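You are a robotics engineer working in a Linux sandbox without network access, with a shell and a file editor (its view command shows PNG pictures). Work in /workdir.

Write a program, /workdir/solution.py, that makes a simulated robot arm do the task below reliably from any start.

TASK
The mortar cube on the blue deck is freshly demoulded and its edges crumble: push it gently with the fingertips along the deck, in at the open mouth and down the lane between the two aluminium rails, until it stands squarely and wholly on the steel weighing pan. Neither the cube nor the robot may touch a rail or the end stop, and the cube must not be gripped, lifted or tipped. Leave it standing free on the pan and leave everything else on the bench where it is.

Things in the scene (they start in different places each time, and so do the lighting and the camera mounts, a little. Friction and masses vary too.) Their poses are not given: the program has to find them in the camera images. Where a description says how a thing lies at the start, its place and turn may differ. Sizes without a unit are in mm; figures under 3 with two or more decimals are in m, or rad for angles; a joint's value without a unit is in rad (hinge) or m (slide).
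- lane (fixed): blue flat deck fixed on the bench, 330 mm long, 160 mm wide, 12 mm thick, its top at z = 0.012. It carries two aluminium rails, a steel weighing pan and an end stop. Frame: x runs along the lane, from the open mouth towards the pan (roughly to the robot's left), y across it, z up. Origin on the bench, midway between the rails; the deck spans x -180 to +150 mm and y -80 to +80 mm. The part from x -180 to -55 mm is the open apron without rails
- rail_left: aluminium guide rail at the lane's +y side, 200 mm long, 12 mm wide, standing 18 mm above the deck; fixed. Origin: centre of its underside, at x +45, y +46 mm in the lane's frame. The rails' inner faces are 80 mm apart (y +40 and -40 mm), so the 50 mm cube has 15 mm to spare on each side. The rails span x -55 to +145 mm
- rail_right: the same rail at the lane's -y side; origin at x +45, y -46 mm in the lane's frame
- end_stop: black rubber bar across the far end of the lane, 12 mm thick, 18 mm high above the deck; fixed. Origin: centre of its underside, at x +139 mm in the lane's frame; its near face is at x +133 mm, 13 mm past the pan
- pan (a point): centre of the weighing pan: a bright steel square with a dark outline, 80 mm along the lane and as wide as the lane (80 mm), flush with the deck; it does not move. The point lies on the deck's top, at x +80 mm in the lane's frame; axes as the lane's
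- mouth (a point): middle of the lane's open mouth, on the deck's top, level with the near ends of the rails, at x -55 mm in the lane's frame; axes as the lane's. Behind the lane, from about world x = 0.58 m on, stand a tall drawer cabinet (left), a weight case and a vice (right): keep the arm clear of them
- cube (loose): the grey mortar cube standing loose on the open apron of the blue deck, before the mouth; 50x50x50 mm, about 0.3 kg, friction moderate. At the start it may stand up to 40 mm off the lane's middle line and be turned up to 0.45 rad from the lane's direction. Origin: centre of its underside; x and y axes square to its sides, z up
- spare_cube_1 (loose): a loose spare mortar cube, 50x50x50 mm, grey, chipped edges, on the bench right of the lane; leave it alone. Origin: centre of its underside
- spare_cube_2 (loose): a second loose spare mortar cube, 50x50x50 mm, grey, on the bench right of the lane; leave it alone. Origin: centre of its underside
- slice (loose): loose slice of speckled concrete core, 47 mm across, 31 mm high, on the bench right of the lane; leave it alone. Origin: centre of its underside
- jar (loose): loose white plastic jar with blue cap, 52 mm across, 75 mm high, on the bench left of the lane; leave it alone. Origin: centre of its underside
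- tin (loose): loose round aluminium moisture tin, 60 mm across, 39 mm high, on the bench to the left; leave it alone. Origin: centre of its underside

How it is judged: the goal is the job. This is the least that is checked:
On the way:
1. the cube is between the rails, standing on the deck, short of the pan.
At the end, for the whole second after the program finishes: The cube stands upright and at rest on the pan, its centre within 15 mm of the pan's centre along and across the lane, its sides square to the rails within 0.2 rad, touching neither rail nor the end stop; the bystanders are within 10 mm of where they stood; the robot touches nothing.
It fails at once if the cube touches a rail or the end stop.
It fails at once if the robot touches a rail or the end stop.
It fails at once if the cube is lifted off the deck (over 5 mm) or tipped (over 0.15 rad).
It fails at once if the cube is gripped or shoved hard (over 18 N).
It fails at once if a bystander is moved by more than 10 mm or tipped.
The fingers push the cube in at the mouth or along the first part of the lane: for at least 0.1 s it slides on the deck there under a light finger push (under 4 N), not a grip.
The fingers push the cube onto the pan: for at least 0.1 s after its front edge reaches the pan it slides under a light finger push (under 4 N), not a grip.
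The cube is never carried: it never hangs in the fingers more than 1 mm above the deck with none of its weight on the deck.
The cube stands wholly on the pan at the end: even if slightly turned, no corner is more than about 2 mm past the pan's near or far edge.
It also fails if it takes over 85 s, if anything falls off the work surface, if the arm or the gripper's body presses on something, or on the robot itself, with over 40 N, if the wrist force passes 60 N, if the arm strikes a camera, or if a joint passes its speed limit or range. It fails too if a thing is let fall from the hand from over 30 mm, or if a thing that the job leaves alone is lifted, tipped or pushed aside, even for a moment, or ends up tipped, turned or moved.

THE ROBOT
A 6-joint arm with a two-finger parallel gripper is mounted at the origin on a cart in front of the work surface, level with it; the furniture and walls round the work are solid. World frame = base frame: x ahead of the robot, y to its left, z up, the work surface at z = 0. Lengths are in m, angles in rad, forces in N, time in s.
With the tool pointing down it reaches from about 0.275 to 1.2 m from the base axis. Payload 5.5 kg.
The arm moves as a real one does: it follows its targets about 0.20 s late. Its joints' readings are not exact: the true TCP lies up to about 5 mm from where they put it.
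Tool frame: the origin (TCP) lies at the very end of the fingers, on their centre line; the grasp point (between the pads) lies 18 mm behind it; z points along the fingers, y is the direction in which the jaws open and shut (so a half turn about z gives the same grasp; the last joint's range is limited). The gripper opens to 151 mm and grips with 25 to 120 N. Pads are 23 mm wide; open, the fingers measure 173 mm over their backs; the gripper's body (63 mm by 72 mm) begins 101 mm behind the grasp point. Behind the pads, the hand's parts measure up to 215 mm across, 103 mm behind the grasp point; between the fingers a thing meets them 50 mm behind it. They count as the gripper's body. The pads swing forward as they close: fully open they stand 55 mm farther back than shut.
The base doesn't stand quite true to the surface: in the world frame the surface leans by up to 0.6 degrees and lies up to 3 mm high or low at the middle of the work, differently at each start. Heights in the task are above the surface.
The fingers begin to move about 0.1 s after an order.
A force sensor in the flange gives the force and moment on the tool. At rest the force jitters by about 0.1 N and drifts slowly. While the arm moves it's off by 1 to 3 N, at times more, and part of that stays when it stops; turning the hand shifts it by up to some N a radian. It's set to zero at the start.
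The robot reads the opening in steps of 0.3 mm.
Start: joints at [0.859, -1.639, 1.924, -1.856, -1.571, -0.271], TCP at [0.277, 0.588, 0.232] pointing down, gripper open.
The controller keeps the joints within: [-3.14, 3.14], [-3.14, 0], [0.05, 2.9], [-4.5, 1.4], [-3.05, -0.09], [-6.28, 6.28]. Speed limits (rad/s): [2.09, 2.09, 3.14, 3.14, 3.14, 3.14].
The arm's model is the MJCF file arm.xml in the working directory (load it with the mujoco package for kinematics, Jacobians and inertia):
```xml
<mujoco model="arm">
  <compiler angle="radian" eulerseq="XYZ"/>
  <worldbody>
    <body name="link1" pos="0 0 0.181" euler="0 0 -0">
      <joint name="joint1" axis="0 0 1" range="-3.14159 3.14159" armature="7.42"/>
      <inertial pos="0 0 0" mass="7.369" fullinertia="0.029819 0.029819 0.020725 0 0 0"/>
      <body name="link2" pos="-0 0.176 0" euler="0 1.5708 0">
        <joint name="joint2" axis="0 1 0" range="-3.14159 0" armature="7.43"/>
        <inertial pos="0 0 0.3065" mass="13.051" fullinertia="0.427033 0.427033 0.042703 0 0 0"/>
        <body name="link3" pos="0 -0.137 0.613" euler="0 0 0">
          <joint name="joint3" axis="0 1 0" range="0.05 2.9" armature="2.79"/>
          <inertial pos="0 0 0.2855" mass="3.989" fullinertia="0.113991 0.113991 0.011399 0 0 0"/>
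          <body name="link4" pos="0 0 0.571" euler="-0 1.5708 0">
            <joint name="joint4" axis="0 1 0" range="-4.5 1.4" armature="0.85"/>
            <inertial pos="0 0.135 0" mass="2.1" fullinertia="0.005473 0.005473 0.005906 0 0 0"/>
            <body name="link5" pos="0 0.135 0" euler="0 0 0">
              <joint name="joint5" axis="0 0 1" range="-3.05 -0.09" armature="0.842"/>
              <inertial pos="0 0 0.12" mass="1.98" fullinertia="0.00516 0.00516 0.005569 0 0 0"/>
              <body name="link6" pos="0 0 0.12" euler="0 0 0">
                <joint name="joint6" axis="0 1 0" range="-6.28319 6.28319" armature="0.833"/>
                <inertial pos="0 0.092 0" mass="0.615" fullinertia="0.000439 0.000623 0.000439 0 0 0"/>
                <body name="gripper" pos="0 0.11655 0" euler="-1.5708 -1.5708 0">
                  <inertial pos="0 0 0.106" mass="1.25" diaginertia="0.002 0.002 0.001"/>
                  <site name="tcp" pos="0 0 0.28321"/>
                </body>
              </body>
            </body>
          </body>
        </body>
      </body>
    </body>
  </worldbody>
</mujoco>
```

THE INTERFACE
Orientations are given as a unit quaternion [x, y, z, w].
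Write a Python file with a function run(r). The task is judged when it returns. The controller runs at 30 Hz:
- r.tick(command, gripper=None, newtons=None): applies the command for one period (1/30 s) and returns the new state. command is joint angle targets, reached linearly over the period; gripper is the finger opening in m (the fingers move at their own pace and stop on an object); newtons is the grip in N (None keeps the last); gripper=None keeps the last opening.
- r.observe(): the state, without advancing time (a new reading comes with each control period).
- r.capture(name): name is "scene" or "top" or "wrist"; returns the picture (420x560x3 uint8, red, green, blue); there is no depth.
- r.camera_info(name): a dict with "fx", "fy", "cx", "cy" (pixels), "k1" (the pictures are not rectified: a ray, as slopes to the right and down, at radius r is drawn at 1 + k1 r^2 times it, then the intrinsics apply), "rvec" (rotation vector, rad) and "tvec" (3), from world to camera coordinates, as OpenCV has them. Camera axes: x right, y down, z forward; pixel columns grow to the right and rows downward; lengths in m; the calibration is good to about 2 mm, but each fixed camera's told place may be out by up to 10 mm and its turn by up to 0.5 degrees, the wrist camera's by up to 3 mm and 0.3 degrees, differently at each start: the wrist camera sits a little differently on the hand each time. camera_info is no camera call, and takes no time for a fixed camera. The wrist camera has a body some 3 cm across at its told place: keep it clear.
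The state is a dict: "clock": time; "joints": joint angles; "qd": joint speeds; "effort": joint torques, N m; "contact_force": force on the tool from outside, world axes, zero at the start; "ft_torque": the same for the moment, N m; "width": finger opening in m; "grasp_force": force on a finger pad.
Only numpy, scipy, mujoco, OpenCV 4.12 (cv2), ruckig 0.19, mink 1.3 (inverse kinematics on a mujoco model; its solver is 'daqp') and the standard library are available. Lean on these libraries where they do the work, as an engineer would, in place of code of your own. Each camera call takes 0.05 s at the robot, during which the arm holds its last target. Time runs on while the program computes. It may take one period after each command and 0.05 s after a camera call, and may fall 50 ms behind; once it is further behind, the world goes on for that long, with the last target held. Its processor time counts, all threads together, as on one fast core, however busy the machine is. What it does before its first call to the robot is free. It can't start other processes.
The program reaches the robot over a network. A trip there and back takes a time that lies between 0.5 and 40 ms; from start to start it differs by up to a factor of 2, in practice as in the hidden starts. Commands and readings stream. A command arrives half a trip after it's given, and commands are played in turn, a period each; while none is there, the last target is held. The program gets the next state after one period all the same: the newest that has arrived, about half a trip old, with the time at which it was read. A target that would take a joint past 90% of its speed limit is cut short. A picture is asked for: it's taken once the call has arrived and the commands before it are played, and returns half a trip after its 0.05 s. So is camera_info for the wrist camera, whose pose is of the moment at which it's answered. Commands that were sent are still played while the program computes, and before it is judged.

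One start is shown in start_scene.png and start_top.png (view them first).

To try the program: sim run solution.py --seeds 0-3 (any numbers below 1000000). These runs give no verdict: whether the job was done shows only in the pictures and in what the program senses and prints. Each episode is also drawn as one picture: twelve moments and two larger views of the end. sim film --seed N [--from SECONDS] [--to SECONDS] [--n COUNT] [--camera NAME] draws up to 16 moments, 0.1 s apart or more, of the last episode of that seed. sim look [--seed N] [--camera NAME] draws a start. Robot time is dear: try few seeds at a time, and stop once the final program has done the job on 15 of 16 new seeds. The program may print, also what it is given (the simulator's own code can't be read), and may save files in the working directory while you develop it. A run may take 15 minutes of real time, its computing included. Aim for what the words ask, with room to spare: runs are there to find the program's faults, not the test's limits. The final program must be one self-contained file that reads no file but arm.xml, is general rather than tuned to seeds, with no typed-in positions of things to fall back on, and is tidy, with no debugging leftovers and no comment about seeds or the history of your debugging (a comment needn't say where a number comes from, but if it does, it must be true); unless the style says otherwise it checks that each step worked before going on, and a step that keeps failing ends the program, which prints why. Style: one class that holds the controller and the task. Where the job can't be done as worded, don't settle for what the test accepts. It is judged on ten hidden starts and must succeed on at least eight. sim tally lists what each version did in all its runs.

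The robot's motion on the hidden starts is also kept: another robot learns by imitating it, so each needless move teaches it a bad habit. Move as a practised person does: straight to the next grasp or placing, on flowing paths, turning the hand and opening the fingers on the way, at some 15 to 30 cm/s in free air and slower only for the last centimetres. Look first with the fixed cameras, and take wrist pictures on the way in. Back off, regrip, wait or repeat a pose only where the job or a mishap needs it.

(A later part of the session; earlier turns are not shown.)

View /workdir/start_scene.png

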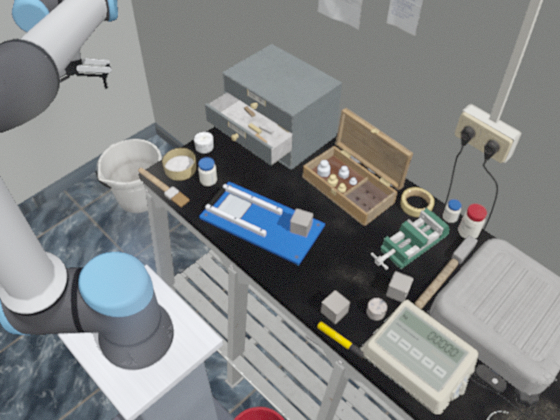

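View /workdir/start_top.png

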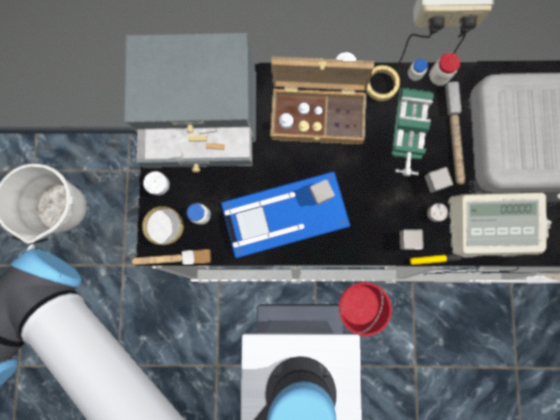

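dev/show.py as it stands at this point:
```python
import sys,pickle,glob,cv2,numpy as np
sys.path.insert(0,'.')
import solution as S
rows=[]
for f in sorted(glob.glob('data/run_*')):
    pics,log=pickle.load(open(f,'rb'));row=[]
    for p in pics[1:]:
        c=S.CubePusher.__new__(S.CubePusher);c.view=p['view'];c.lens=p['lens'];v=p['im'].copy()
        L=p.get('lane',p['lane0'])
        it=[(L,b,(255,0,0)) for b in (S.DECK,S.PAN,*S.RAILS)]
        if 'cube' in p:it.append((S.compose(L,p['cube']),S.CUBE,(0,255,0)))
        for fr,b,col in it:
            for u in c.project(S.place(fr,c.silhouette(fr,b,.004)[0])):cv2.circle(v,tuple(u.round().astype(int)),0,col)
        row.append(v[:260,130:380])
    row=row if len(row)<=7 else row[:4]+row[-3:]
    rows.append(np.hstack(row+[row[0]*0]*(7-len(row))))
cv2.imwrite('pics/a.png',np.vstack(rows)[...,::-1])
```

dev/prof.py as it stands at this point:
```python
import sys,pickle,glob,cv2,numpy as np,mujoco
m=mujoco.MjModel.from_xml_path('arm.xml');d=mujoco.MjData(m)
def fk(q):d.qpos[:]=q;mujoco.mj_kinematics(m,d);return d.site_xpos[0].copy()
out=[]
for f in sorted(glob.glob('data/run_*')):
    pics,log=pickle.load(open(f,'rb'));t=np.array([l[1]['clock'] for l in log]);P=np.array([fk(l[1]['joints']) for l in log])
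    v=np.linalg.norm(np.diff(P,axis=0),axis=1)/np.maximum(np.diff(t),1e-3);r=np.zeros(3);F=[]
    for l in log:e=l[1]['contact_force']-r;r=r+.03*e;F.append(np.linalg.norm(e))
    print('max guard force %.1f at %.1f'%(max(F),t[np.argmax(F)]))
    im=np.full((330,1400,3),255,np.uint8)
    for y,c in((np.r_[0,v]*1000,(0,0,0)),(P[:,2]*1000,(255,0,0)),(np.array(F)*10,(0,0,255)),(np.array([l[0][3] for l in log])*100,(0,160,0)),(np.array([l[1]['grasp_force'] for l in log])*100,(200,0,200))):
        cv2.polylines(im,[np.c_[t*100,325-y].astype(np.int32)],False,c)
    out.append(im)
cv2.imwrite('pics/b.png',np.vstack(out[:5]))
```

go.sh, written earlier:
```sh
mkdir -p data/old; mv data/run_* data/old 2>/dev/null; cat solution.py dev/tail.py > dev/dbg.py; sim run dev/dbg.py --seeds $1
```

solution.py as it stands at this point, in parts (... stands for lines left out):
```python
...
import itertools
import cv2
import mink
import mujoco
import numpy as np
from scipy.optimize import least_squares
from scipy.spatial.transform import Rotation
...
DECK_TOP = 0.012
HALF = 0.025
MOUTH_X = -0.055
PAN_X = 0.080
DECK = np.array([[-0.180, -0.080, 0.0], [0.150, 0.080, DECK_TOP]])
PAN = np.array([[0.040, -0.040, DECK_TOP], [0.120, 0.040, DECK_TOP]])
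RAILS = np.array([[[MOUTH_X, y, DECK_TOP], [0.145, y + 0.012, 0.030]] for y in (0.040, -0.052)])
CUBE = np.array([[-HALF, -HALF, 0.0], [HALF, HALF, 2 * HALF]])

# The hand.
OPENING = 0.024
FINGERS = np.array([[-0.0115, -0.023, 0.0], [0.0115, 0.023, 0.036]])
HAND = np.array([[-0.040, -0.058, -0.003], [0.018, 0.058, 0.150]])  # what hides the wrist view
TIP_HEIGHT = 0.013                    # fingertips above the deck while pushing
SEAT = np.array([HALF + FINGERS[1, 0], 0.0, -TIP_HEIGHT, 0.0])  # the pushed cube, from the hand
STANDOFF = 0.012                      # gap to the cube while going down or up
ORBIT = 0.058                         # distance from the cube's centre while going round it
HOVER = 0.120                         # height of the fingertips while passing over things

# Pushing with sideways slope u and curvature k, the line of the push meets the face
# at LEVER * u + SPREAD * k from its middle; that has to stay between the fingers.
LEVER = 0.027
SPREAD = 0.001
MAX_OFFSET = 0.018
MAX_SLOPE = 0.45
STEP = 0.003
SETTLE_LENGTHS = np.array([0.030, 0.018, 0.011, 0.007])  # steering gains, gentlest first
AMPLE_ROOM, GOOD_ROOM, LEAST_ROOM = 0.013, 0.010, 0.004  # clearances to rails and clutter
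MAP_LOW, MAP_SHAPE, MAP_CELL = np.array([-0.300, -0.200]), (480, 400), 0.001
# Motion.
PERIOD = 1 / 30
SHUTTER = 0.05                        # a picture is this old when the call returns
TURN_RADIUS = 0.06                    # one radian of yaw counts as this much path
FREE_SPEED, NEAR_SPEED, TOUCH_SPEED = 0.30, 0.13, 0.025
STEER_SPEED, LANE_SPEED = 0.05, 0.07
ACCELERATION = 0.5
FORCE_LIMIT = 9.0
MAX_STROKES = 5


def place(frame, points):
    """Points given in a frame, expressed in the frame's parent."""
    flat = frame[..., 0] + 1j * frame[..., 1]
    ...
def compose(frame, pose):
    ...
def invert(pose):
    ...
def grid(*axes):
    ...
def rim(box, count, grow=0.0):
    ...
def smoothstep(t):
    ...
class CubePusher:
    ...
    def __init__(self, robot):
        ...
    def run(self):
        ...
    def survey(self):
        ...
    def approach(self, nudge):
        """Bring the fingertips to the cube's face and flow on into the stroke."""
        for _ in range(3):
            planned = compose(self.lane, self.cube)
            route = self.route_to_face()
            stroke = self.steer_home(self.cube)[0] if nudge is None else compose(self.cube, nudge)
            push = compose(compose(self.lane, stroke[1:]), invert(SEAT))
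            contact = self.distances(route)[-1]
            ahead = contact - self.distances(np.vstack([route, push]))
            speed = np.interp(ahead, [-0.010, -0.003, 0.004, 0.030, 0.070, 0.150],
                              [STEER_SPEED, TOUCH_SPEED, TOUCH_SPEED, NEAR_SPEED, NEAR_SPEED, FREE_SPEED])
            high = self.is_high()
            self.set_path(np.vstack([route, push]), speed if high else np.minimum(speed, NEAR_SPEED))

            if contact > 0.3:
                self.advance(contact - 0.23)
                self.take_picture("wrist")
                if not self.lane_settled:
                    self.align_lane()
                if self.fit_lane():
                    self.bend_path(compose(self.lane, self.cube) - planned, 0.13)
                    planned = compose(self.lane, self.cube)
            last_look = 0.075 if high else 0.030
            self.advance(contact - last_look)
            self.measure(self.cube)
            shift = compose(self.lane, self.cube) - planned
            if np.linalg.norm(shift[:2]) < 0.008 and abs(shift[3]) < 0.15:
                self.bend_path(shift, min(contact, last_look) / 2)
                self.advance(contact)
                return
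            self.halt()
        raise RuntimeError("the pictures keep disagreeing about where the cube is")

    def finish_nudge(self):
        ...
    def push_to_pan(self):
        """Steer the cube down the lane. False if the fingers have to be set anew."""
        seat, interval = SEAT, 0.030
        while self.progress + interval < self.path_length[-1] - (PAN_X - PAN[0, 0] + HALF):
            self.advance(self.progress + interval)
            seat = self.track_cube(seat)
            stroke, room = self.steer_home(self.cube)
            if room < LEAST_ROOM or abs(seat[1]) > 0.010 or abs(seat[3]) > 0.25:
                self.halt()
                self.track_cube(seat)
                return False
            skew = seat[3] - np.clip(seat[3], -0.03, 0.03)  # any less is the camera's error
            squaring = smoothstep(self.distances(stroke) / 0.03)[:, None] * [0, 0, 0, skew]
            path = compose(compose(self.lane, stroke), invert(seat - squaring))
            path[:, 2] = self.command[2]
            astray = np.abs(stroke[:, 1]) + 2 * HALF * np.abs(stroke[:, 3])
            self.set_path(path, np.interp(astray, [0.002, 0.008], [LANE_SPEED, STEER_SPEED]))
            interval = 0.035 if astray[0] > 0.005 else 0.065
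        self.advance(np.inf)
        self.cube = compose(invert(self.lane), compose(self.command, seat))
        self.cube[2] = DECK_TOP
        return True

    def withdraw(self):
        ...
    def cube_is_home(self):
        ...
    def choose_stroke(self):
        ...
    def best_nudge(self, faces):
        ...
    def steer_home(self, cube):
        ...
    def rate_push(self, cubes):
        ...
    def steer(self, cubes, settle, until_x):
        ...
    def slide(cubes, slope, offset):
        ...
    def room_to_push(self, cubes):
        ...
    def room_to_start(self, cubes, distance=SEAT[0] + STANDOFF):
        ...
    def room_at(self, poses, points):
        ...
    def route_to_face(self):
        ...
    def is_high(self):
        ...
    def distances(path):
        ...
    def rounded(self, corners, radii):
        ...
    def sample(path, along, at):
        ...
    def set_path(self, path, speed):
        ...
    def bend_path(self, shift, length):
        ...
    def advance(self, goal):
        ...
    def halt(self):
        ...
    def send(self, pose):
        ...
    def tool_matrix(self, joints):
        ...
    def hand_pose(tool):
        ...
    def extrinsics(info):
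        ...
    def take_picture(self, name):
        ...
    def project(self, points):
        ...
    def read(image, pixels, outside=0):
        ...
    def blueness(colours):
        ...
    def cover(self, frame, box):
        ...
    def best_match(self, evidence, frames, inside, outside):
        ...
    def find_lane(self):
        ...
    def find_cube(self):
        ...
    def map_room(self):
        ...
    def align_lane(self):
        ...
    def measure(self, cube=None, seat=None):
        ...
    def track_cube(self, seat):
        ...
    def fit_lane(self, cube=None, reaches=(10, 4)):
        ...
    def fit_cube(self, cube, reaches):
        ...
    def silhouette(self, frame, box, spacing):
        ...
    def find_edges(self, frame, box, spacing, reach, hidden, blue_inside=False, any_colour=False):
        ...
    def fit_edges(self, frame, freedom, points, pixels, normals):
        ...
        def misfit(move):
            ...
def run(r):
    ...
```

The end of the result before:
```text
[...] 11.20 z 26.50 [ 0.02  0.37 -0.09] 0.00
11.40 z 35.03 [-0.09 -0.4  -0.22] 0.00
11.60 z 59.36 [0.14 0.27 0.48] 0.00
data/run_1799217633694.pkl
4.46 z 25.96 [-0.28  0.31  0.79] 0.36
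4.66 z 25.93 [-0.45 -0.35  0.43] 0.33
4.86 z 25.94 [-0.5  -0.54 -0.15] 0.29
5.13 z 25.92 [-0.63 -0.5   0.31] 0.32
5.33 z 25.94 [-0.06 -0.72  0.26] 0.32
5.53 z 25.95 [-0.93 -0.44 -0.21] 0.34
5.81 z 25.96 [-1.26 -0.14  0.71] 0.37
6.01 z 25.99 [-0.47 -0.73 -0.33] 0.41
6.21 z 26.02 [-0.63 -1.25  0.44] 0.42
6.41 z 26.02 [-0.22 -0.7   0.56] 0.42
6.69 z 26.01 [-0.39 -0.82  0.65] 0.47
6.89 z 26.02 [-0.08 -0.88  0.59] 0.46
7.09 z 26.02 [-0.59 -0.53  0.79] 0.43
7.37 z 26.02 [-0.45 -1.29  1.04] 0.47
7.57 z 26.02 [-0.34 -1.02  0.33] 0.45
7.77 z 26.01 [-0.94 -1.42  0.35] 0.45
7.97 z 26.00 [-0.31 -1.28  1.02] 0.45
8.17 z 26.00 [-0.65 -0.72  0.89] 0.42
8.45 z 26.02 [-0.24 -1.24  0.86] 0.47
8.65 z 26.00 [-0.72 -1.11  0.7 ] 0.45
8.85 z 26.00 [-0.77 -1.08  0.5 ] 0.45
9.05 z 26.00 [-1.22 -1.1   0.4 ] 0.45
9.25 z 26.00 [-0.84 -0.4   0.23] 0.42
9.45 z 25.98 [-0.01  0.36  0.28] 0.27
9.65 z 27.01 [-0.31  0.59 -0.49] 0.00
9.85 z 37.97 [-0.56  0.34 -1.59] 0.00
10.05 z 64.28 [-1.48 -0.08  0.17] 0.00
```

```bash
cd /workdir; python - <<'E'
s=open('solution.py').read()
def rep(a,b):
    global s
    assert s.count(a)==1,a
    s=s.replace(a,b)
rep("TIP_HEIGHT = 0.013                    # fingertips above the deck while pushing","TIP_HEIGHT = 0.021                    # above the deck: high enough that only the pads meet the cube")
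rep("HOVER = 0.120 ","HOVER = 0.125 ")
rep("FORCE_LIMIT = 9.0","FORCE_LIMIT = 12.0")
open('solution.py','w').write(s)
E
sh dev/go.sh 7,5,12; python dev/show.py; python dev/prof.py
```

View /workdir/pics/a.png

View /workdir/pics/b.png

```text
seed 7: ran (11.39 s)
  peaks (forces smoothed over 0.04 s; joint_speed as a share of its limit): {'wrist_N': 2.31, 'joint_speed': 0.31}
  printed:
     lane True [0.5128 0.0427 0.0107 1.5443]
     top cube True [-0.1319 -0.0398  0.012   0.1943]
     choose [-0.1319 -0.0398  0.012   0.1943] None [0.0143]
     lane True [0.5138 0.0358 0.0029 1.5467]
     t3.53 True lane [0.5114 0.0371 0.0006 1.547 ] cube [-0.133  -0.04    0.2023] seat [ 0.0355  0.     -0.1057  0.0193] room 0.0495 g0.00
     t5.28 True lane [0.5115 0.0384 0.0011 1.5468] cube [-0.1176 -0.0266  0.3607] seat [ 0.0361 -0.0003 -0.0206  0.0206] room 0.0300 g0.35
     t6.07 True lane [0.5122 0.0384 0.0015 1.5422] cube [-0.0966 -0.009   0.1832] seat [ 0.0361 -0.0003 -0.0202  0.0186] room 0.0163 g0.37
     t6.82 True lane [0.5122 0.0389 0.002  1.5448] cube [-0.0658 -0.0028  0.0547] seat [ 0.0361 -0.0004 -0.0197  0.0177] room 0.0130 g0.41
     t7.87 True lane [0.5126 0.0386 0.0018 1.5445] cube [-0.0012 -0.0001  0.0074] seat [ 0.0361 -0.0004 -0.0198  0.0172] room 0.0150 g0.41
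     t10.01 True lane [0.5129 0.0382 0.0027 1.5443] cube [ 0.0778  0.0011 -0.052 ] seat [ 0.0563  0.0007 -0.0857 -0.0346] room 0.0130 g0.00
    cube -2.2 mm along and +1.1 mm across from the pan's centre, turned -0.052 rad
     gaps [0.12 0.12 0.12 0.12 0.12 0.11] max pad force 0.45
seed 5: ran (13.28 s)
  peaks (forces smoothed over 0.04 s; joint_speed as a share of its limit): {'wrist_N': 2.32, 'joint_speed': 0.49}
  printed:
     lane True [ 0.5688 -0.031  -0.0022  1.5566]
     top cube True [-0.1072  0.0015  0.012  -0.8665]
     choose [-0.1072  0.0015  0.012  -0.8665] [-0.0951 -0.0087  0.012  -1.2283] [0.]
     lane True [ 0.574  -0.0337 -0.0022  1.5629]
     t3.61 True lane [ 0.573  -0.033  -0.0018  1.562 ] cube [-0.1087  0.0021 -0.815 ] seat [ 0.0413 -0.0132 -0.1035  0.043 ] room 0.0400 g0.00
     t5.58 True lane [ 0.5737 -0.0338 -0.0024  1.5608] cube [-0.0964 -0.009  -1.1311] seat [ 0.0386 -0.0029 -0.0215  0.0169] room 0.0206 g0.27
     choose [-0.0956 -0.0098  0.012   0.4121] None [0.015]
     t6.93 True lane [ 0.5728 -0.0324 -0.0039  1.5638] cube [-0.0954 -0.0096  0.3962] seat [ 0.0586  0.0011 -0.0226  0.4154] room 0.0188 g0.00
     t8.38 True lane [ 0.5727 -0.0325 -0.0035  1.5635] cube [-0.0768 -0.0046  0.2116] seat [ 0.0386  0.0005 -0.0207  0.0157] room 0.0141 g0.35
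     t9.10 True lane [ 0.5731 -0.0322 -0.003   1.5631] cube [-0.0453 -0.001   0.0564] seat [ 0.0386  0.0004 -0.0202  0.0128] room 0.0136 g0.36
     t11.88 True lane [ 0.5734 -0.0326 -0.0022  1.5631] cube [ 0.0789  0.0005 -0.0091] seat [ 0.0599  0.001  -0.0861  0.0038] room 0.0140 g0.00
    cube -1.1 mm along and +0.5 mm across from the pan's centre, turned -0.009 rad
     gaps [0.12 0.11 0.12 0.12 0.12 0.12] max pad force 0.39
seed 12: ran (11.16 s)
  peaks (forces smoothed over 0.04 s; joint_speed as a share of its limit): {'wrist_N': 2.23, 'joint_speed': 0.32}
  printed:
     lane True [ 0.5453 -0.0626  0.0056  1.5171]
     top cube True [-0.1196 -0.0314  0.012   0.2687]
     choose [-0.1196 -0.0314  0.012   0.2687] None [0.014]
     lane True [ 0.5469 -0.0732  0.0042  1.5227]
     t3.82 True lane [ 0.5459 -0.0737  0.0035  1.5236] cube [-0.1207 -0.0316  0.27  ] seat [ 0.0334 -0.0006 -0.1036  0.0129] room 0.0216 g0.00
     t5.57 True lane [ 0.5467 -0.0728  0.0037  1.5183] cube [-0.1045 -0.0175  0.3246] seat [ 0.0374 -0.001  -0.0208  0.0018] room 0.0193 g0.23
     t6.32 True lane [ 0.5467 -0.0728  0.0036  1.5219] cube [-0.0843 -0.0035  0.0807] seat [ 0.0374 -0.001  -0.0209  0.0018] room 0.0141 g0.24
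     t7.33 True lane [ 0.547  -0.0726  0.0034  1.5215] cube [-0.0232  0.0001  0.0047] seat [ 0.0374 -0.001  -0.0211  0.0011] room 0.0150 g0.24
     t9.77 True lane [ 0.547  -0.0731  0.0038  1.521 ] cube [ 0.0787  0.0007 -0.0031] seat [ 0.0584  0.0001 -0.088  -0.0022] room 0.0140 g0.00
    cube -1.3 mm along and +0.7 mm across from the pan's centre, turned -0.003 rad
     gaps [0.11 0.12 0.12 0.11 0.11] max pad force 0.31
seed 5 drawn, picture: /workdir/pics/film_13_5.png
seed 7 drawn, picture: /workdir/pics/film_13_7.png
seed 12 drawn, picture: /workdir/pics/film_13_12.png
3 run
max guard force 4.2 at 3.0
max guard force 3.8 at 1.9
max guard force 4.4 at 2.8
```

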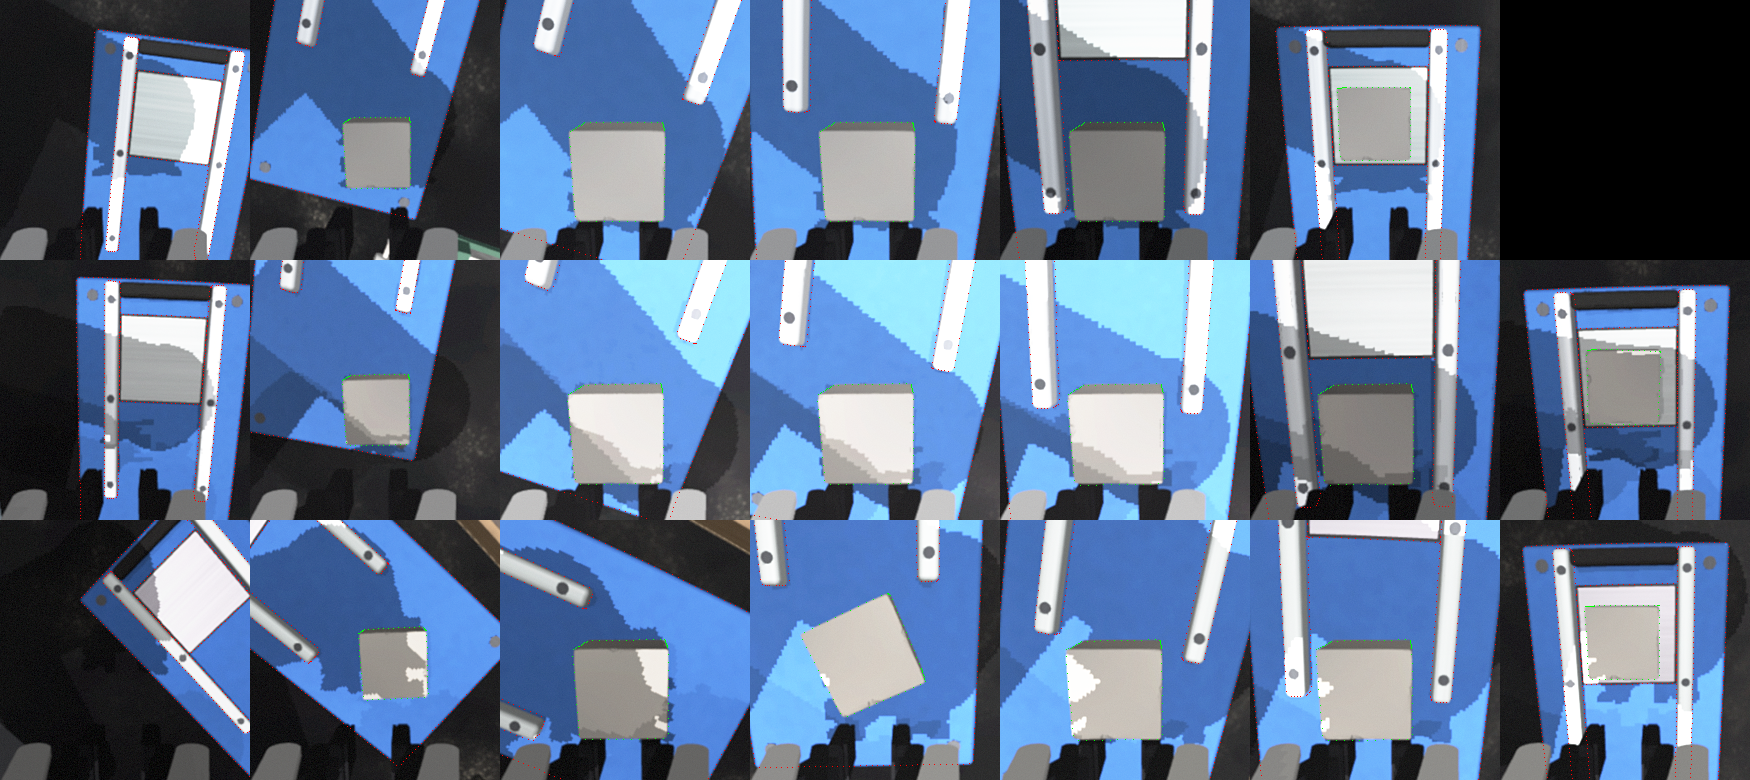

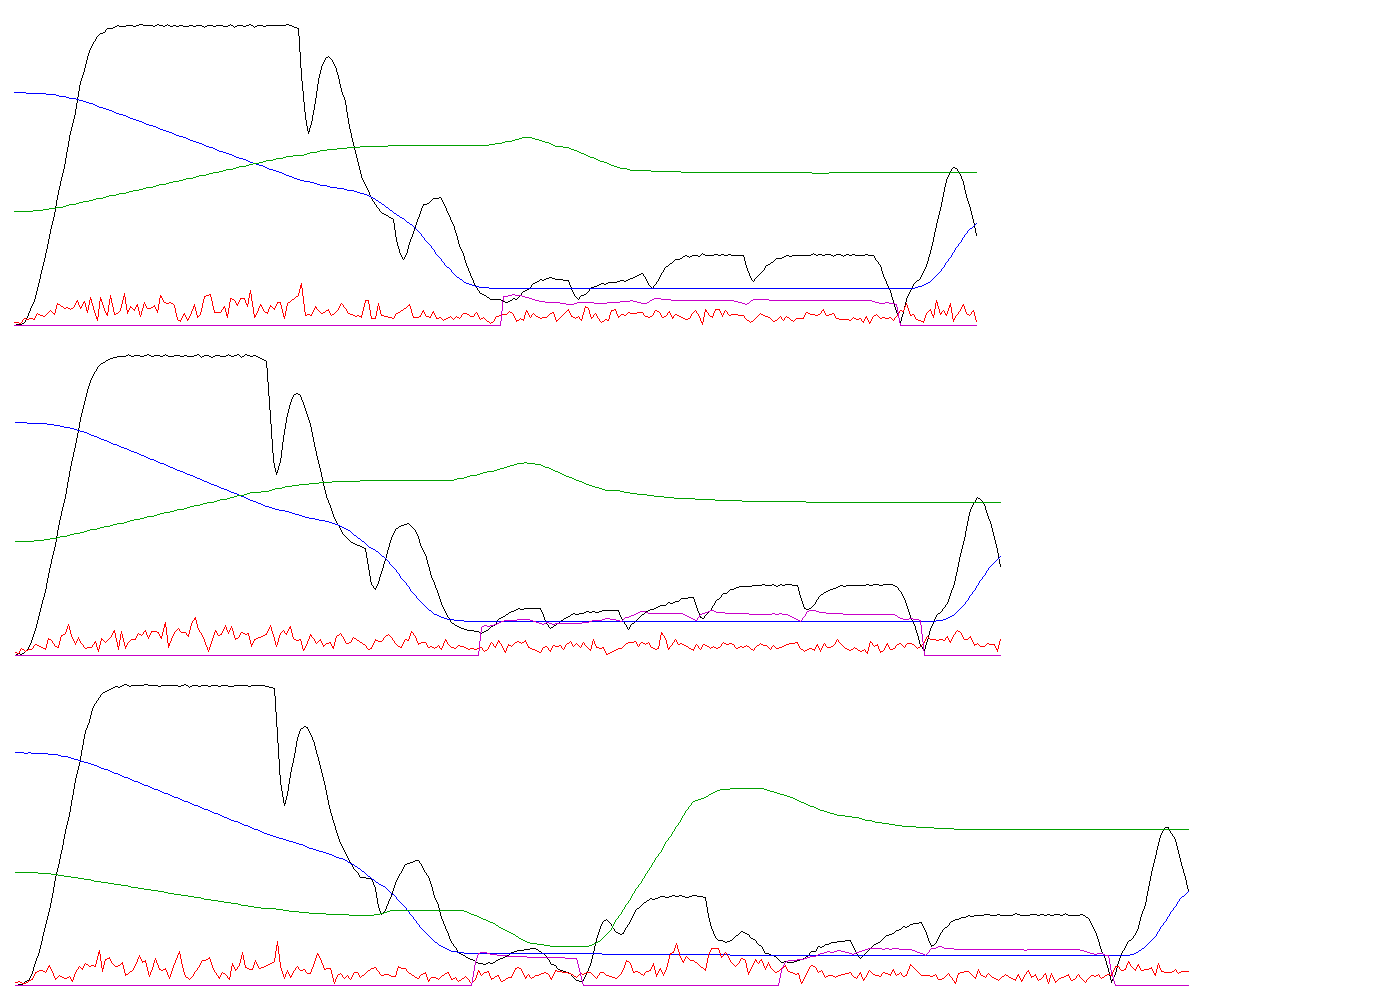

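```bash
cd /workdir; cat > dev/sweep.py <<'E'
import sys,cv2,numpy as np
sys.path.insert(0,'.')
import solution as S
c=S.CubePusher.__new__(S.CubePusher)
def room(extra):
    free=np.ones(S.MAP_SHAPE,np.uint8)
    for low,high in np.rint((np.array([r[:,:2] for r in S.RAILS]+extra)-S.MAP_LOW)/S.MAP_CELL).astype(int):free[low[0]:high[0]+1,low[1]:high[1]+1]=0
    c.room=cv2.distanceTransform(free,cv2.DIST_L2,0)*.001
for name,extra in(('free',[]),('handle',[[[-.25,-.08],[-.185,-.05]]]),('block',[[[-.26,-.03],[-.21,.02]]])):
  room(extra)
  for x in(-.14,-.12,-.105):
    print(name,x)
    for y in np.arange(-.045,.001,.009):
        row=''
        for th in np.arange(-.78,.78,.13):
            c.cube=np.array([x,y,.012,th]);n=0
            try:
                while True:
                    n+=1;k=c.choose_stroke()
                    if k is None:row+=' %d:%2d'%(n,1000*min(c.steer_home(c.cube)[1],c.room_to_start(c.cube)));break
                    c.cube=S.compose(c.cube,k[-1])
                    if n>4:row+=' loop';break
            except RuntimeError:row+=' FAIL'
        print('%6.3f'%y,row)
E
OMP_NUM_THREADS=1 python dev/sweep.py
cat > dev/fault.py <<'E'

class Dbg(Dbg):
    n=0
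    def track_cube(s,seat):
        seat=super().track_cube(seat);s.n+=1
        if s.n==2:print(' FAULT slip');seat=seat+[0,.02,0,0]
        return seat
    def survey(s):
        super().survey();s.cube=s.cube+[.004,.008,0,0]
E
cat solution.py dev/tail.py dev/fault.py > dev/dbgf.py; sed -i 's/seat=seat+\[0,.02,0,0\]/seat=seat+[0,0,0,0];s.bad=1/' dev/dbgf.py; cat >> dev/dbgf.py <<'E'
    bad=0
    def steer_home(s,c):
        p,r=super().steer_home(c)
        if s.bad:s.bad=0;r=0
        return p,r
E
sim run dev/dbgf.py --seeds 27
```

```text
free -0.14
-0.045  1:14 1:14 1:14 1:13 1:13 1:12 1:13 1:13 1:13 1:13 1:14 1:14
-0.036  1:13 1:13 1:13 1:14 1:12 1:13 1:14 1:13 1:13 1:14 1:14 1:14
-0.027  1:13 1:14 1:14 1:12 1:13 1:14 1:13 1:14 1:14 1:14 1:13 1:13
-0.018  1:14 1:13 1:13 1:14 1:13 1:14 1:14 1:13 1:13 1:13 1:14 1:14
-0.009  1:13 1:13 1:14 1:13 1:14 1:13 1:13 1:14 1:14 1:15 1:14 1:13
 0.000  1:13 1:13 1:14 1:13 1:14 1:14 1:15 1:14 1:14 1:13 1:14 1:13
free -0.12
-0.045  1:14 1:13 1:13 1:13 1:14 1:13 1:13 2:14 1:10 1:13 1:13 1:14
-0.036  1:13 1:13 1:14 1:13 1:13 1:13 1:12 1:11 1:13 1:13 1:14 1:13
-0.027  1:14 1:13 1:13 1:13 1:11 2:15 1:12 1:13 1:14 1:13 1:13 1:14
-0.018  1:14 1:13 1:11 2:15 2:13 1:13 1:14 1:13 1:13 1:14 1:13 1:13
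-0.009  1:12 2:13 2:14 1:11 1:13 1:13 1:14 1:13 1:14 1:14 1:14 1:13
 0.000  2:13 1:10 1:13 1:13 1:13 1:14 1:15 1:14 1:13 1:13 1:13 1:10
free -0.105
-0.045  1:12 1:12 1:13 1:13 1:13 1:14 1:13 2:14 2:14 2:15 2:14 2:14
-0.036  1:12 1:12 1:13 1:14 1:13 2:13 2:13 2:13 2:14 2:15 1:10 1:12
-0.027  1:13 1:14 1:13 2:15 2:14 2:15 2:15 2:15 1: 9 1:12 1:12 1:13
-0.018  1:13 2:13 2:15 2:15 2:13 2:13 2:13 1:13 1:13 1:13 1:13 1:14
-0.009  2:14 2:13 2:14 2:13 2:13 1:12 1:14 1:13 1:13 1:14 1:13 1:11
 0.000  2:13 2:13 2:14 1:12 1:13 1:13 1:15 1:13 1:13 1:12 2:14 2:13
handle -0.14
-0.045  FAIL FAIL FAIL 2:14 2:13 2:13 2:13 2:15 FAIL FAIL FAIL FAIL
-0.036  FAIL FAIL FAIL FAIL 2:14 2:13 2:14 2:13 2:14 2:14 FAIL FAIL
-0.027  2: 9 1: 4 2: 8 2:10 2:13 2:14 2:13 2:13 2:13 2:13 2:13 FAIL
-0.018  2:12 1: 7 2:11 2: 9 2:12 2:14 2:14 2:13 2:14 2:14 2:13 2:11
-0.009  1:11 1:12 1:13 1:13 1:14 1:13 1:13 1:10 2:13 2:13 2:13 2:12
 0.000  1:13 1:13 1:14 1:13 1:14 1:14 1:15 1:14 1:12 2:12 2:13 1:13
handle -0.12
-0.045  1: 6 1:10 1:13 1:13 1:14 1:13 1:13 2:15 2:14 2:14 2:13 FAIL
-0.036  1: 6 1:10 1:14 1:13 1:13 1:13 1:12 2:14 2:15 2:14 2:13 2:13
-0.027  2:10 1:10 1:13 1:13 1:11 2:15 2:14 2:14 2:13 2:13 2:14 2:14
-0.018  2:12 1:10 1:11 2:15 2:14 1:13 1:10 2:13 1:11 1:12 1:12 1:11
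-0.009  1:12 2:13 2:14 1:11 1:13 1:13 1:14 1:12 1:13 1:14 1:14 1:13
 0.000  2:13 1:10 1:13 1:13 1:13 1:14 1:15 1:14 1:13 1:13 1:13 1:10
handle -0.105
-0.045  1:12 1:12 1:13 1:13 1:13 1:14 1:13 2:14 2:14 2:15 2:14 2:13
-0.036  1:12 1:12 1:13 1:14 1:13 2:13 2:13 2:13 2:14 2:13 1:10 1:12
-0.027  1:13 1:14 1:13 2:15 2:14 2:15 2:15 2:15 1: 9 1:12 1:12 1:13
-0.018  1:13 2:13 2:15 2:15 2:13 2:13 2:13 1:13 1:13 1:13 1:13 1:14
-0.009  2:14 2:13 2:14 2:13 2:13 1:12 1:14 1:13 1:13 1:14 1:13 1:11
 0.000  2:13 2:13 2:14 1:12 1:13 1:13 1:15 1:13 1:13 1:12 2:14 2:13
block -0.14
-0.045  1:14 1:14 1:14 1:13 1:13 1:11 1:10 2:15 1:10 1:13 1:14 1:14
-0.036  1:13 1:13 1:13 1:14 1:14 1:10 1:10 2:13 2:11 1:10 1:14 1:14
-0.027  1:13 1:14 1:14 1:13 1:13 1:14 1:10 2:13 2:13 2:13 2:13 1:13
-0.018  1:14 1:13 1:13 1:14 1:13 1:13 1:10 2:13 2:13 2:13 2:13 1:10
-0.009  1:12 1:14 1:13 1:12 2:14 2:13 1:10 2:13 2:13 2:13 2:13 2:13
 0.000  1:12 1:13 2:14 2:13 2:13 2:13 1:10 2:14 2:13 2:13 2:14 1:13
block -0.12
-0.045  1:14 1:13 1:13 1:13 1:14 1:13 1:13 2:15 1:10 1:13 1:13 1:14
-0.036  1:13 1:13 1:14 1:13 1:13 1:13 1:12 1:11 1:13 1:13 1:14 1:13
-0.027  1:14 1:13 1:13 1:13 1:11 2:15 1:12 1:13 1:14 1:13 1:13 1:14
-0.018  1:14 1:13 1:11 2:15 2:13 1:13 1:14 1:13 1:13 1:14 1:13 1:13
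-0.009  1:12 2:13 2:14 1:11 1:13 1:13 1:14 1:13 1:14 1:14 1:14 1:13
 0.000  2:13 1:10 1:13 1:13 1:13 1:14 1:15 1:14 1:13 1:13 1:13 1:10
block -0.105
-0.045  1:12 1:12 1:13 1:13 1:13 1:14 1:13 2:14 2:14 2:15 2:14 2:14
-0.036  1:12 1:12 1:13 1:14 1:13 2:13 2:13 2:13 2:14 2:13 1:10 1:12
-0.027  1:13 1:14 1:13 2:15 2:14 2:15 2:15 2:15 1: 9 1:12 1:12 1:13
-0.018  1:13 2:13 2:15 2:15 2:13 2:13 2:13 1:13 1:13 1:13 1:13 1:14
-0.009  2:14 2:13 2:14 2:13 2:13 1:12 1:14 1:13 1:13 1:14 1:13 1:11
 0.000  2:13 2:13 2:14 1:12 1:13 1:13 1:15 1:13 1:13 1:12 2:14 2:13
seed 27: ran (14.37 s, 0.05 s of it while the program computed)
  peaks (forces smoothed over 0.04 s; joint_speed as a share of its limit): {'wrist_N': 2.32, 'joint_speed': 0.51}
  printed:
     lane True [0.4708 0.0465 0.0118 1.5841]
     top cube True [-0.1194  0.0232  0.012   0.1402]
     choose [-0.1154  0.0312  0.012  -1.4306] [-0.1086  0.0047  0.012  -1.5618] [0.0098]
     lane True [0.4699 0.043  0.0024 1.5793]
     t3.25 True lane [0.4674 0.0449 0.0011 1.5808] cube [-0.1208  0.0238 -1.4422] seat [ 0.0527 -0.0175 -0.1034 -0.0284] room 0.0428 g0.00
     t5.07 True lane [0.4674 0.0454 0.0021 1.58  ] cube [-0.1152  0.0004 -1.5336] seat [ 0.037   0.0007 -0.0201  0.02  ] room 0.0376 g0.27
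     choose [-0.1143 -0.0034  0.012   0.0182] None [0.015]
     t6.45 True lane [0.4682 0.0467 0.0007 1.5941] cube [-0.1148 -0.002   0.0053] seat [ 0.058  -0.0005 -0.0226  0.3967] room 0.0373 g0.00
     t7.90 True lane [0.4701 0.0471 0.0011 1.5832] cube [-0.0923 -0.0006  0.0333] seat [ 0.0369 -0.0006 -0.0207  0.0168] room 0.0186 g0.30
     FAULT slip
     HALT
     t8.31 True lane [0.4702 0.0472 0.0012 1.5834] cube [-0.083  -0.      0.0282] seat [ 0.0369 -0.0006 -0.0206  0.0137] room 0.0146 g0.29
     choose [-0.0827  0.0001  0.012   0.0281] None [0.0143]
     t8.31 True lane [0.4702 0.0472 0.0011 1.5835] cube [-0.0829 -0.      0.0283] seat [ 0.0369 -0.0006 -0.0206  0.0139] room 0.0146 g0.29
     t9.86 True lane [0.4704 0.0475 0.0013 1.5829] cube [-0.061   0.0005  0.0212] seat [ 0.0369  0.0003 -0.0209  0.0112] room 0.0140 g0.30
     t10.87 True lane [0.4709 0.0479 0.001  1.5828] cube [ 0.0004  0.0006 -0.0008] seat [ 0.0369  0.0003 -0.0213  0.0111] room 0.0140 g0.30
     t12.98 True lane [0.4713 0.0474 0.0024 1.5823] cube [ 0.0784  0.0011 -0.0211] seat [ 0.0575  0.0013 -0.087  -0.0089] room 0.0130 g0.00
    cube -1.6 mm along and +1.1 mm across from the pan's centre, turned -0.021 rad
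     gaps [0.12 0.12 0.12 0.12 0.11 0.18 0.11 0.12] max pad force 0.33
seed 27 drawn, picture: /workdir/pics/film_14_27.png
1 run
```

```bash
cd /workdir; python - <<'E'
s=open('solution.py').read()
def rep(a,b):
    global s
    assert s.count(a)==1,a
    s=s.replace(a,b)
rep("# any less is the camera's error","# a smaller skew may be measuring error")
rep("""            self.advance(contact - last_look)
""","""            self.advance(contact - last_look)
            if abs(self.state["width"] - OPENING) > 0.004:
                raise RuntimeError("the fingers have not closed to their pushing gap")
""")
rep('''        """Bring the fingertips to the cube's face and flow on into the stroke."""
''','''        """Bring the fingertips to the cube's face and flow on into the stroke.

        One wrist picture on the way in corrects the lane's place; a last one, just before
        the fingers come near the cube, corrects the cube's.
        """
''')
open('solution.py','w').write(s)
E
sim run solution.py --seeds 1000-1007
```

```text
seed 1000: ran (11.52 s, 0.1 s of it while the program computed)
  peaks (forces smoothed over 0.04 s; joint_speed as a share of its limit): {'wrist_N': 2.34, 'joint_speed': 0.35}
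  printed:
    cube -0.5 mm along and +1.3 mm across from the pan's centre, turned -0.019 rad
seed 1001: ran (10.84 s, 0.07 s of it while the program computed)
  peaks (forces smoothed over 0.04 s; joint_speed as a share of its limit): {'wrist_N': 2.18, 'joint_speed': 0.35}
  printed:
    cube -1.0 mm along and +1.4 mm across from the pan's centre, turned -0.016 rad
seed 1002: ran (11.33 s, 0.05 s of it while the program computed)
  peaks (forces smoothed over 0.04 s; joint_speed as a share of its limit): {'wrist_N': 2.31, 'joint_speed': 0.35}
  printed:
    cube -0.2 mm along and +0.7 mm across from the pan's centre, turned -0.002 rad
seed 1003: ran (10.87 s, 0.05 s of it while the program computed)
  peaks (forces smoothed over 0.04 s; joint_speed as a share of its limit): {'wrist_N': 2.09, 'joint_speed': 0.32}
  printed:
    cube -0.7 mm along and +1.5 mm across from the pan's centre, turned -0.011 rad
seed 1004: ran (11.64 s)
  peaks (forces smoothed over 0.04 s; joint_speed as a share of its limit): {'wrist_N': 2.32, 'joint_speed': 0.36}
  printed:
    cube -2.0 mm along and +1.2 mm across from the pan's centre, turned -0.010 rad
seed 1005: ran (13.25 s, 0.07 s of it while the program computed)
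  peaks (forces smoothed over 0.04 s; joint_speed as a share of its limit): {'wrist_N': 2.33, 'joint_speed': 0.48}
  printed:
    cube -0.6 mm along and +0.6 mm across from the pan's centre, turned -0.038 rad
seed 1006: ran (10.68 s)
  peaks (forces smoothed over 0.04 s; joint_speed as a share of its limit): {'wrist_N': 2.2, 'joint_speed': 0.39}
  printed:
    cube -1.9 mm along and +0.5 mm across from the pan's centre, turned -0.016 rad
seed 1007: ran (10.52 s)
  peaks (forces smoothed over 0.04 s; joint_speed as a share of its limit): {'wrist_N': 2.2, 'joint_speed': 0.36}
  printed:
    cube -0.9 mm along and +0.3 mm across from the pan's centre, turned -0.015 rad
seed 1000 drawn, picture: /workdir/pics/film_22_1000.png
seed 1001 drawn, picture: /workdir/pics/film_22_1001.png
seed 1002 drawn, picture: /workdir/pics/film_22_1002.png
seed 1003 drawn, picture: /workdir/pics/film_22_1003.png
seed 1004 drawn, picture: /workdir/pics/film_22_1004.png
seed 1005 drawn, picture: /workdir/pics/film_22_1005.png
seed 1006 drawn, picture: /workdir/pics/film_22_1006.png
seed 1007 drawn, picture: /workdir/pics/film_22_1007.png
8 run
```

```bash
cd /workdir; sim run solution.py --seeds 1008-1015 | grep -v drawn; python -c "
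import cv2,glob,numpy as np
I=[cv2.imread(glob.glob(f'pics/film_*_{s}.png')[0])[690:950,130:430] for s in range(1000,1016)]
cv2.imwrite('pics/a.png',np.vstack([np.hstack(I[k:k+4]) for k in range(0,16,4)]))"; sim film --seed 1005 --from 4 --to 10.5 --n 16 --camera wrist; sim tally
```

View /workdir/pics/a.png

```text
seed 1008: ran (12.46 s)
  peaks (forces smoothed over 0.04 s; joint_speed as a share of its limit): {'wrist_N': 2.34, 'joint_speed': 0.37}
  printed:
    cube -1.0 mm along and +1.2 mm across from the pan's centre, turned -0.017 rad
seed 1009: ran (11.26 s, 0.1 s of it while the program computed)
  peaks (forces smoothed over 0.04 s; joint_speed as a share of its limit): {'wrist_N': 2.31, 'joint_speed': 0.4}
  printed:
    cube -0.5 mm along and +1.5 mm across from the pan's centre, turned -0.029 rad
seed 1010: ran (10.92 s, 0.05 s of it while the program computed)
  peaks (forces smoothed over 0.04 s; joint_speed as a share of its limit): {'wrist_N': 2.21, 'joint_speed': 0.32}
  printed:
    cube +0.2 mm along and +0.8 mm across from the pan's centre, turned -0.018 rad
seed 1011: ran (10.62 s)
  peaks (forces smoothed over 0.04 s; joint_speed as a share of its limit): {'wrist_N': 2.34, 'joint_speed': 0.35}
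  printed:
    cube -2.3 mm along and +0.9 mm across from the pan's centre, turned -0.017 rad
seed 1012: ran (11.34 s)
  peaks (forces smoothed over 0.04 s; joint_speed as a share of its limit): {'wrist_N': 2.32, 'joint_speed': 0.36}
  printed:
    cube -1.4 mm along and +1.0 mm across from the pan's centre, turned -0.013 rad
seed 1013: ran (11.53 s)
  peaks (forces smoothed over 0.04 s; joint_speed as a share of its limit): {'wrist_N': 2.43, 'joint_speed': 0.33}
  printed:
    cube -0.9 mm along and +0.8 mm across from the pan's centre, turned -0.018 rad
seed 1014: ran (11.06 s, 0.09 s of it while the program computed)
  peaks (forces smoothed over 0.04 s; joint_speed as a share of its limit): {'wrist_N': 2.31, 'joint_speed': 0.31}
  printed:
    cube -0.7 mm along and +0.7 mm across from the pan's centre, turned -0.009 rad
seed 1015: ran (13.11 s, 0.07 s of it while the program computed)
  peaks (forces smoothed over 0.04 s; joint_speed as a share of its limit): {'wrist_N': 2.32, 'joint_speed': 0.51}
  printed:
    cube -1.7 mm along and +0.4 mm across from the pan's centre, turned -0.011 rad
8 run
picture: /workdir/pics/part_0_1005.png
version 1, dev/grab.py: 4 runs, on seeds 0-3; peak wrist force 0 N, highest fall 0 mm, largest shift of a thing to be left alone 0 mm
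version 2, dev/explore.py: 1 runs, on seeds 1; peak wrist force 3 N, highest fall 0 mm, largest shift of a thing to be left alone 0 mm
version 3, dev/dbg.py: 2 runs, on seeds 7-8; peak wrist force 2 N, highest fall 0 mm, largest shift of a thing to be left alone 0 mm
version 4, dev/dbg.py: 3 runs, on seeds 7,19,25; peak wrist force 4 N, highest fall 0 mm, largest shift of a thing to be left alone 0 mm
version 5, dev/dbg.py: 3 runs, on seeds 5,7,12; peak wrist force 2 N, highest fall 0 mm, largest shift of a thing to be left alone 0 mm
version 6, dev/dbgf.py: 1 runs, on seeds 27; peak wrist force 2 N, highest fall 0 mm, largest shift of a thing to be left alone 0 mm
version 7, solution.py as it stands: 16 runs, on seeds 1000-1015; peak wrist force 2 N, highest fall 0 mm, largest shift of a thing to be left alone 0 mm
```

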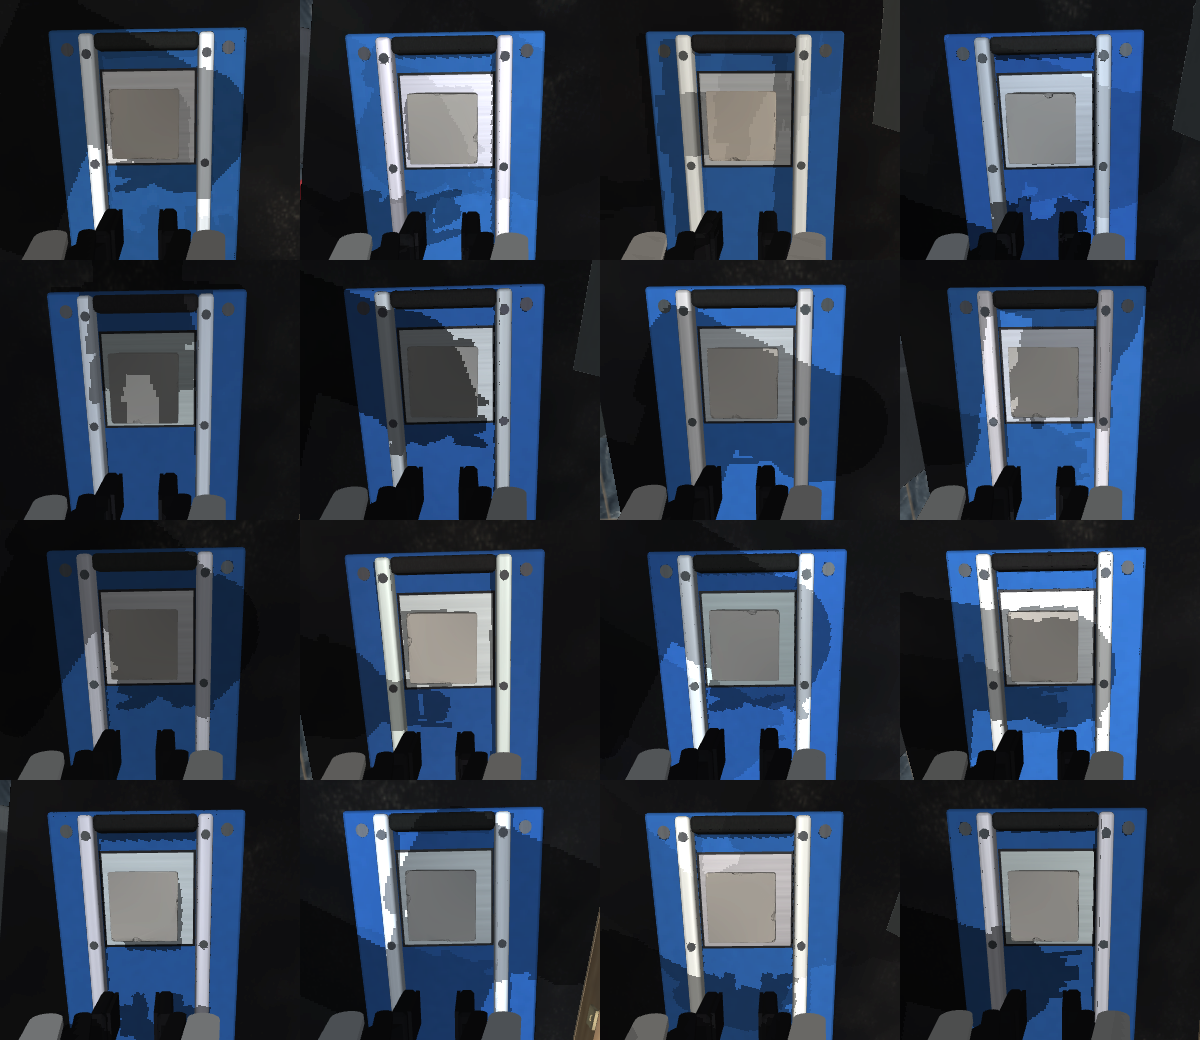

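View /workdir/pics/part_0_1005.png

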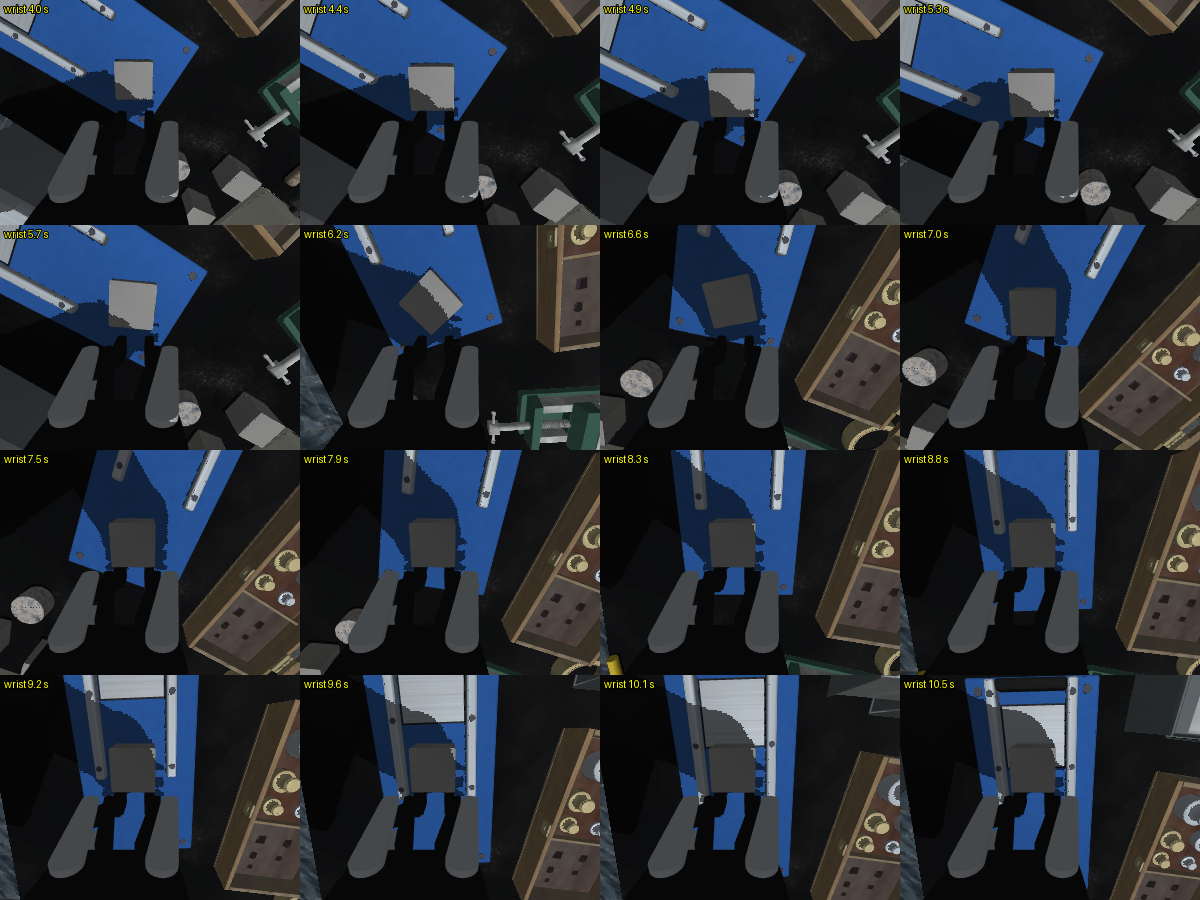

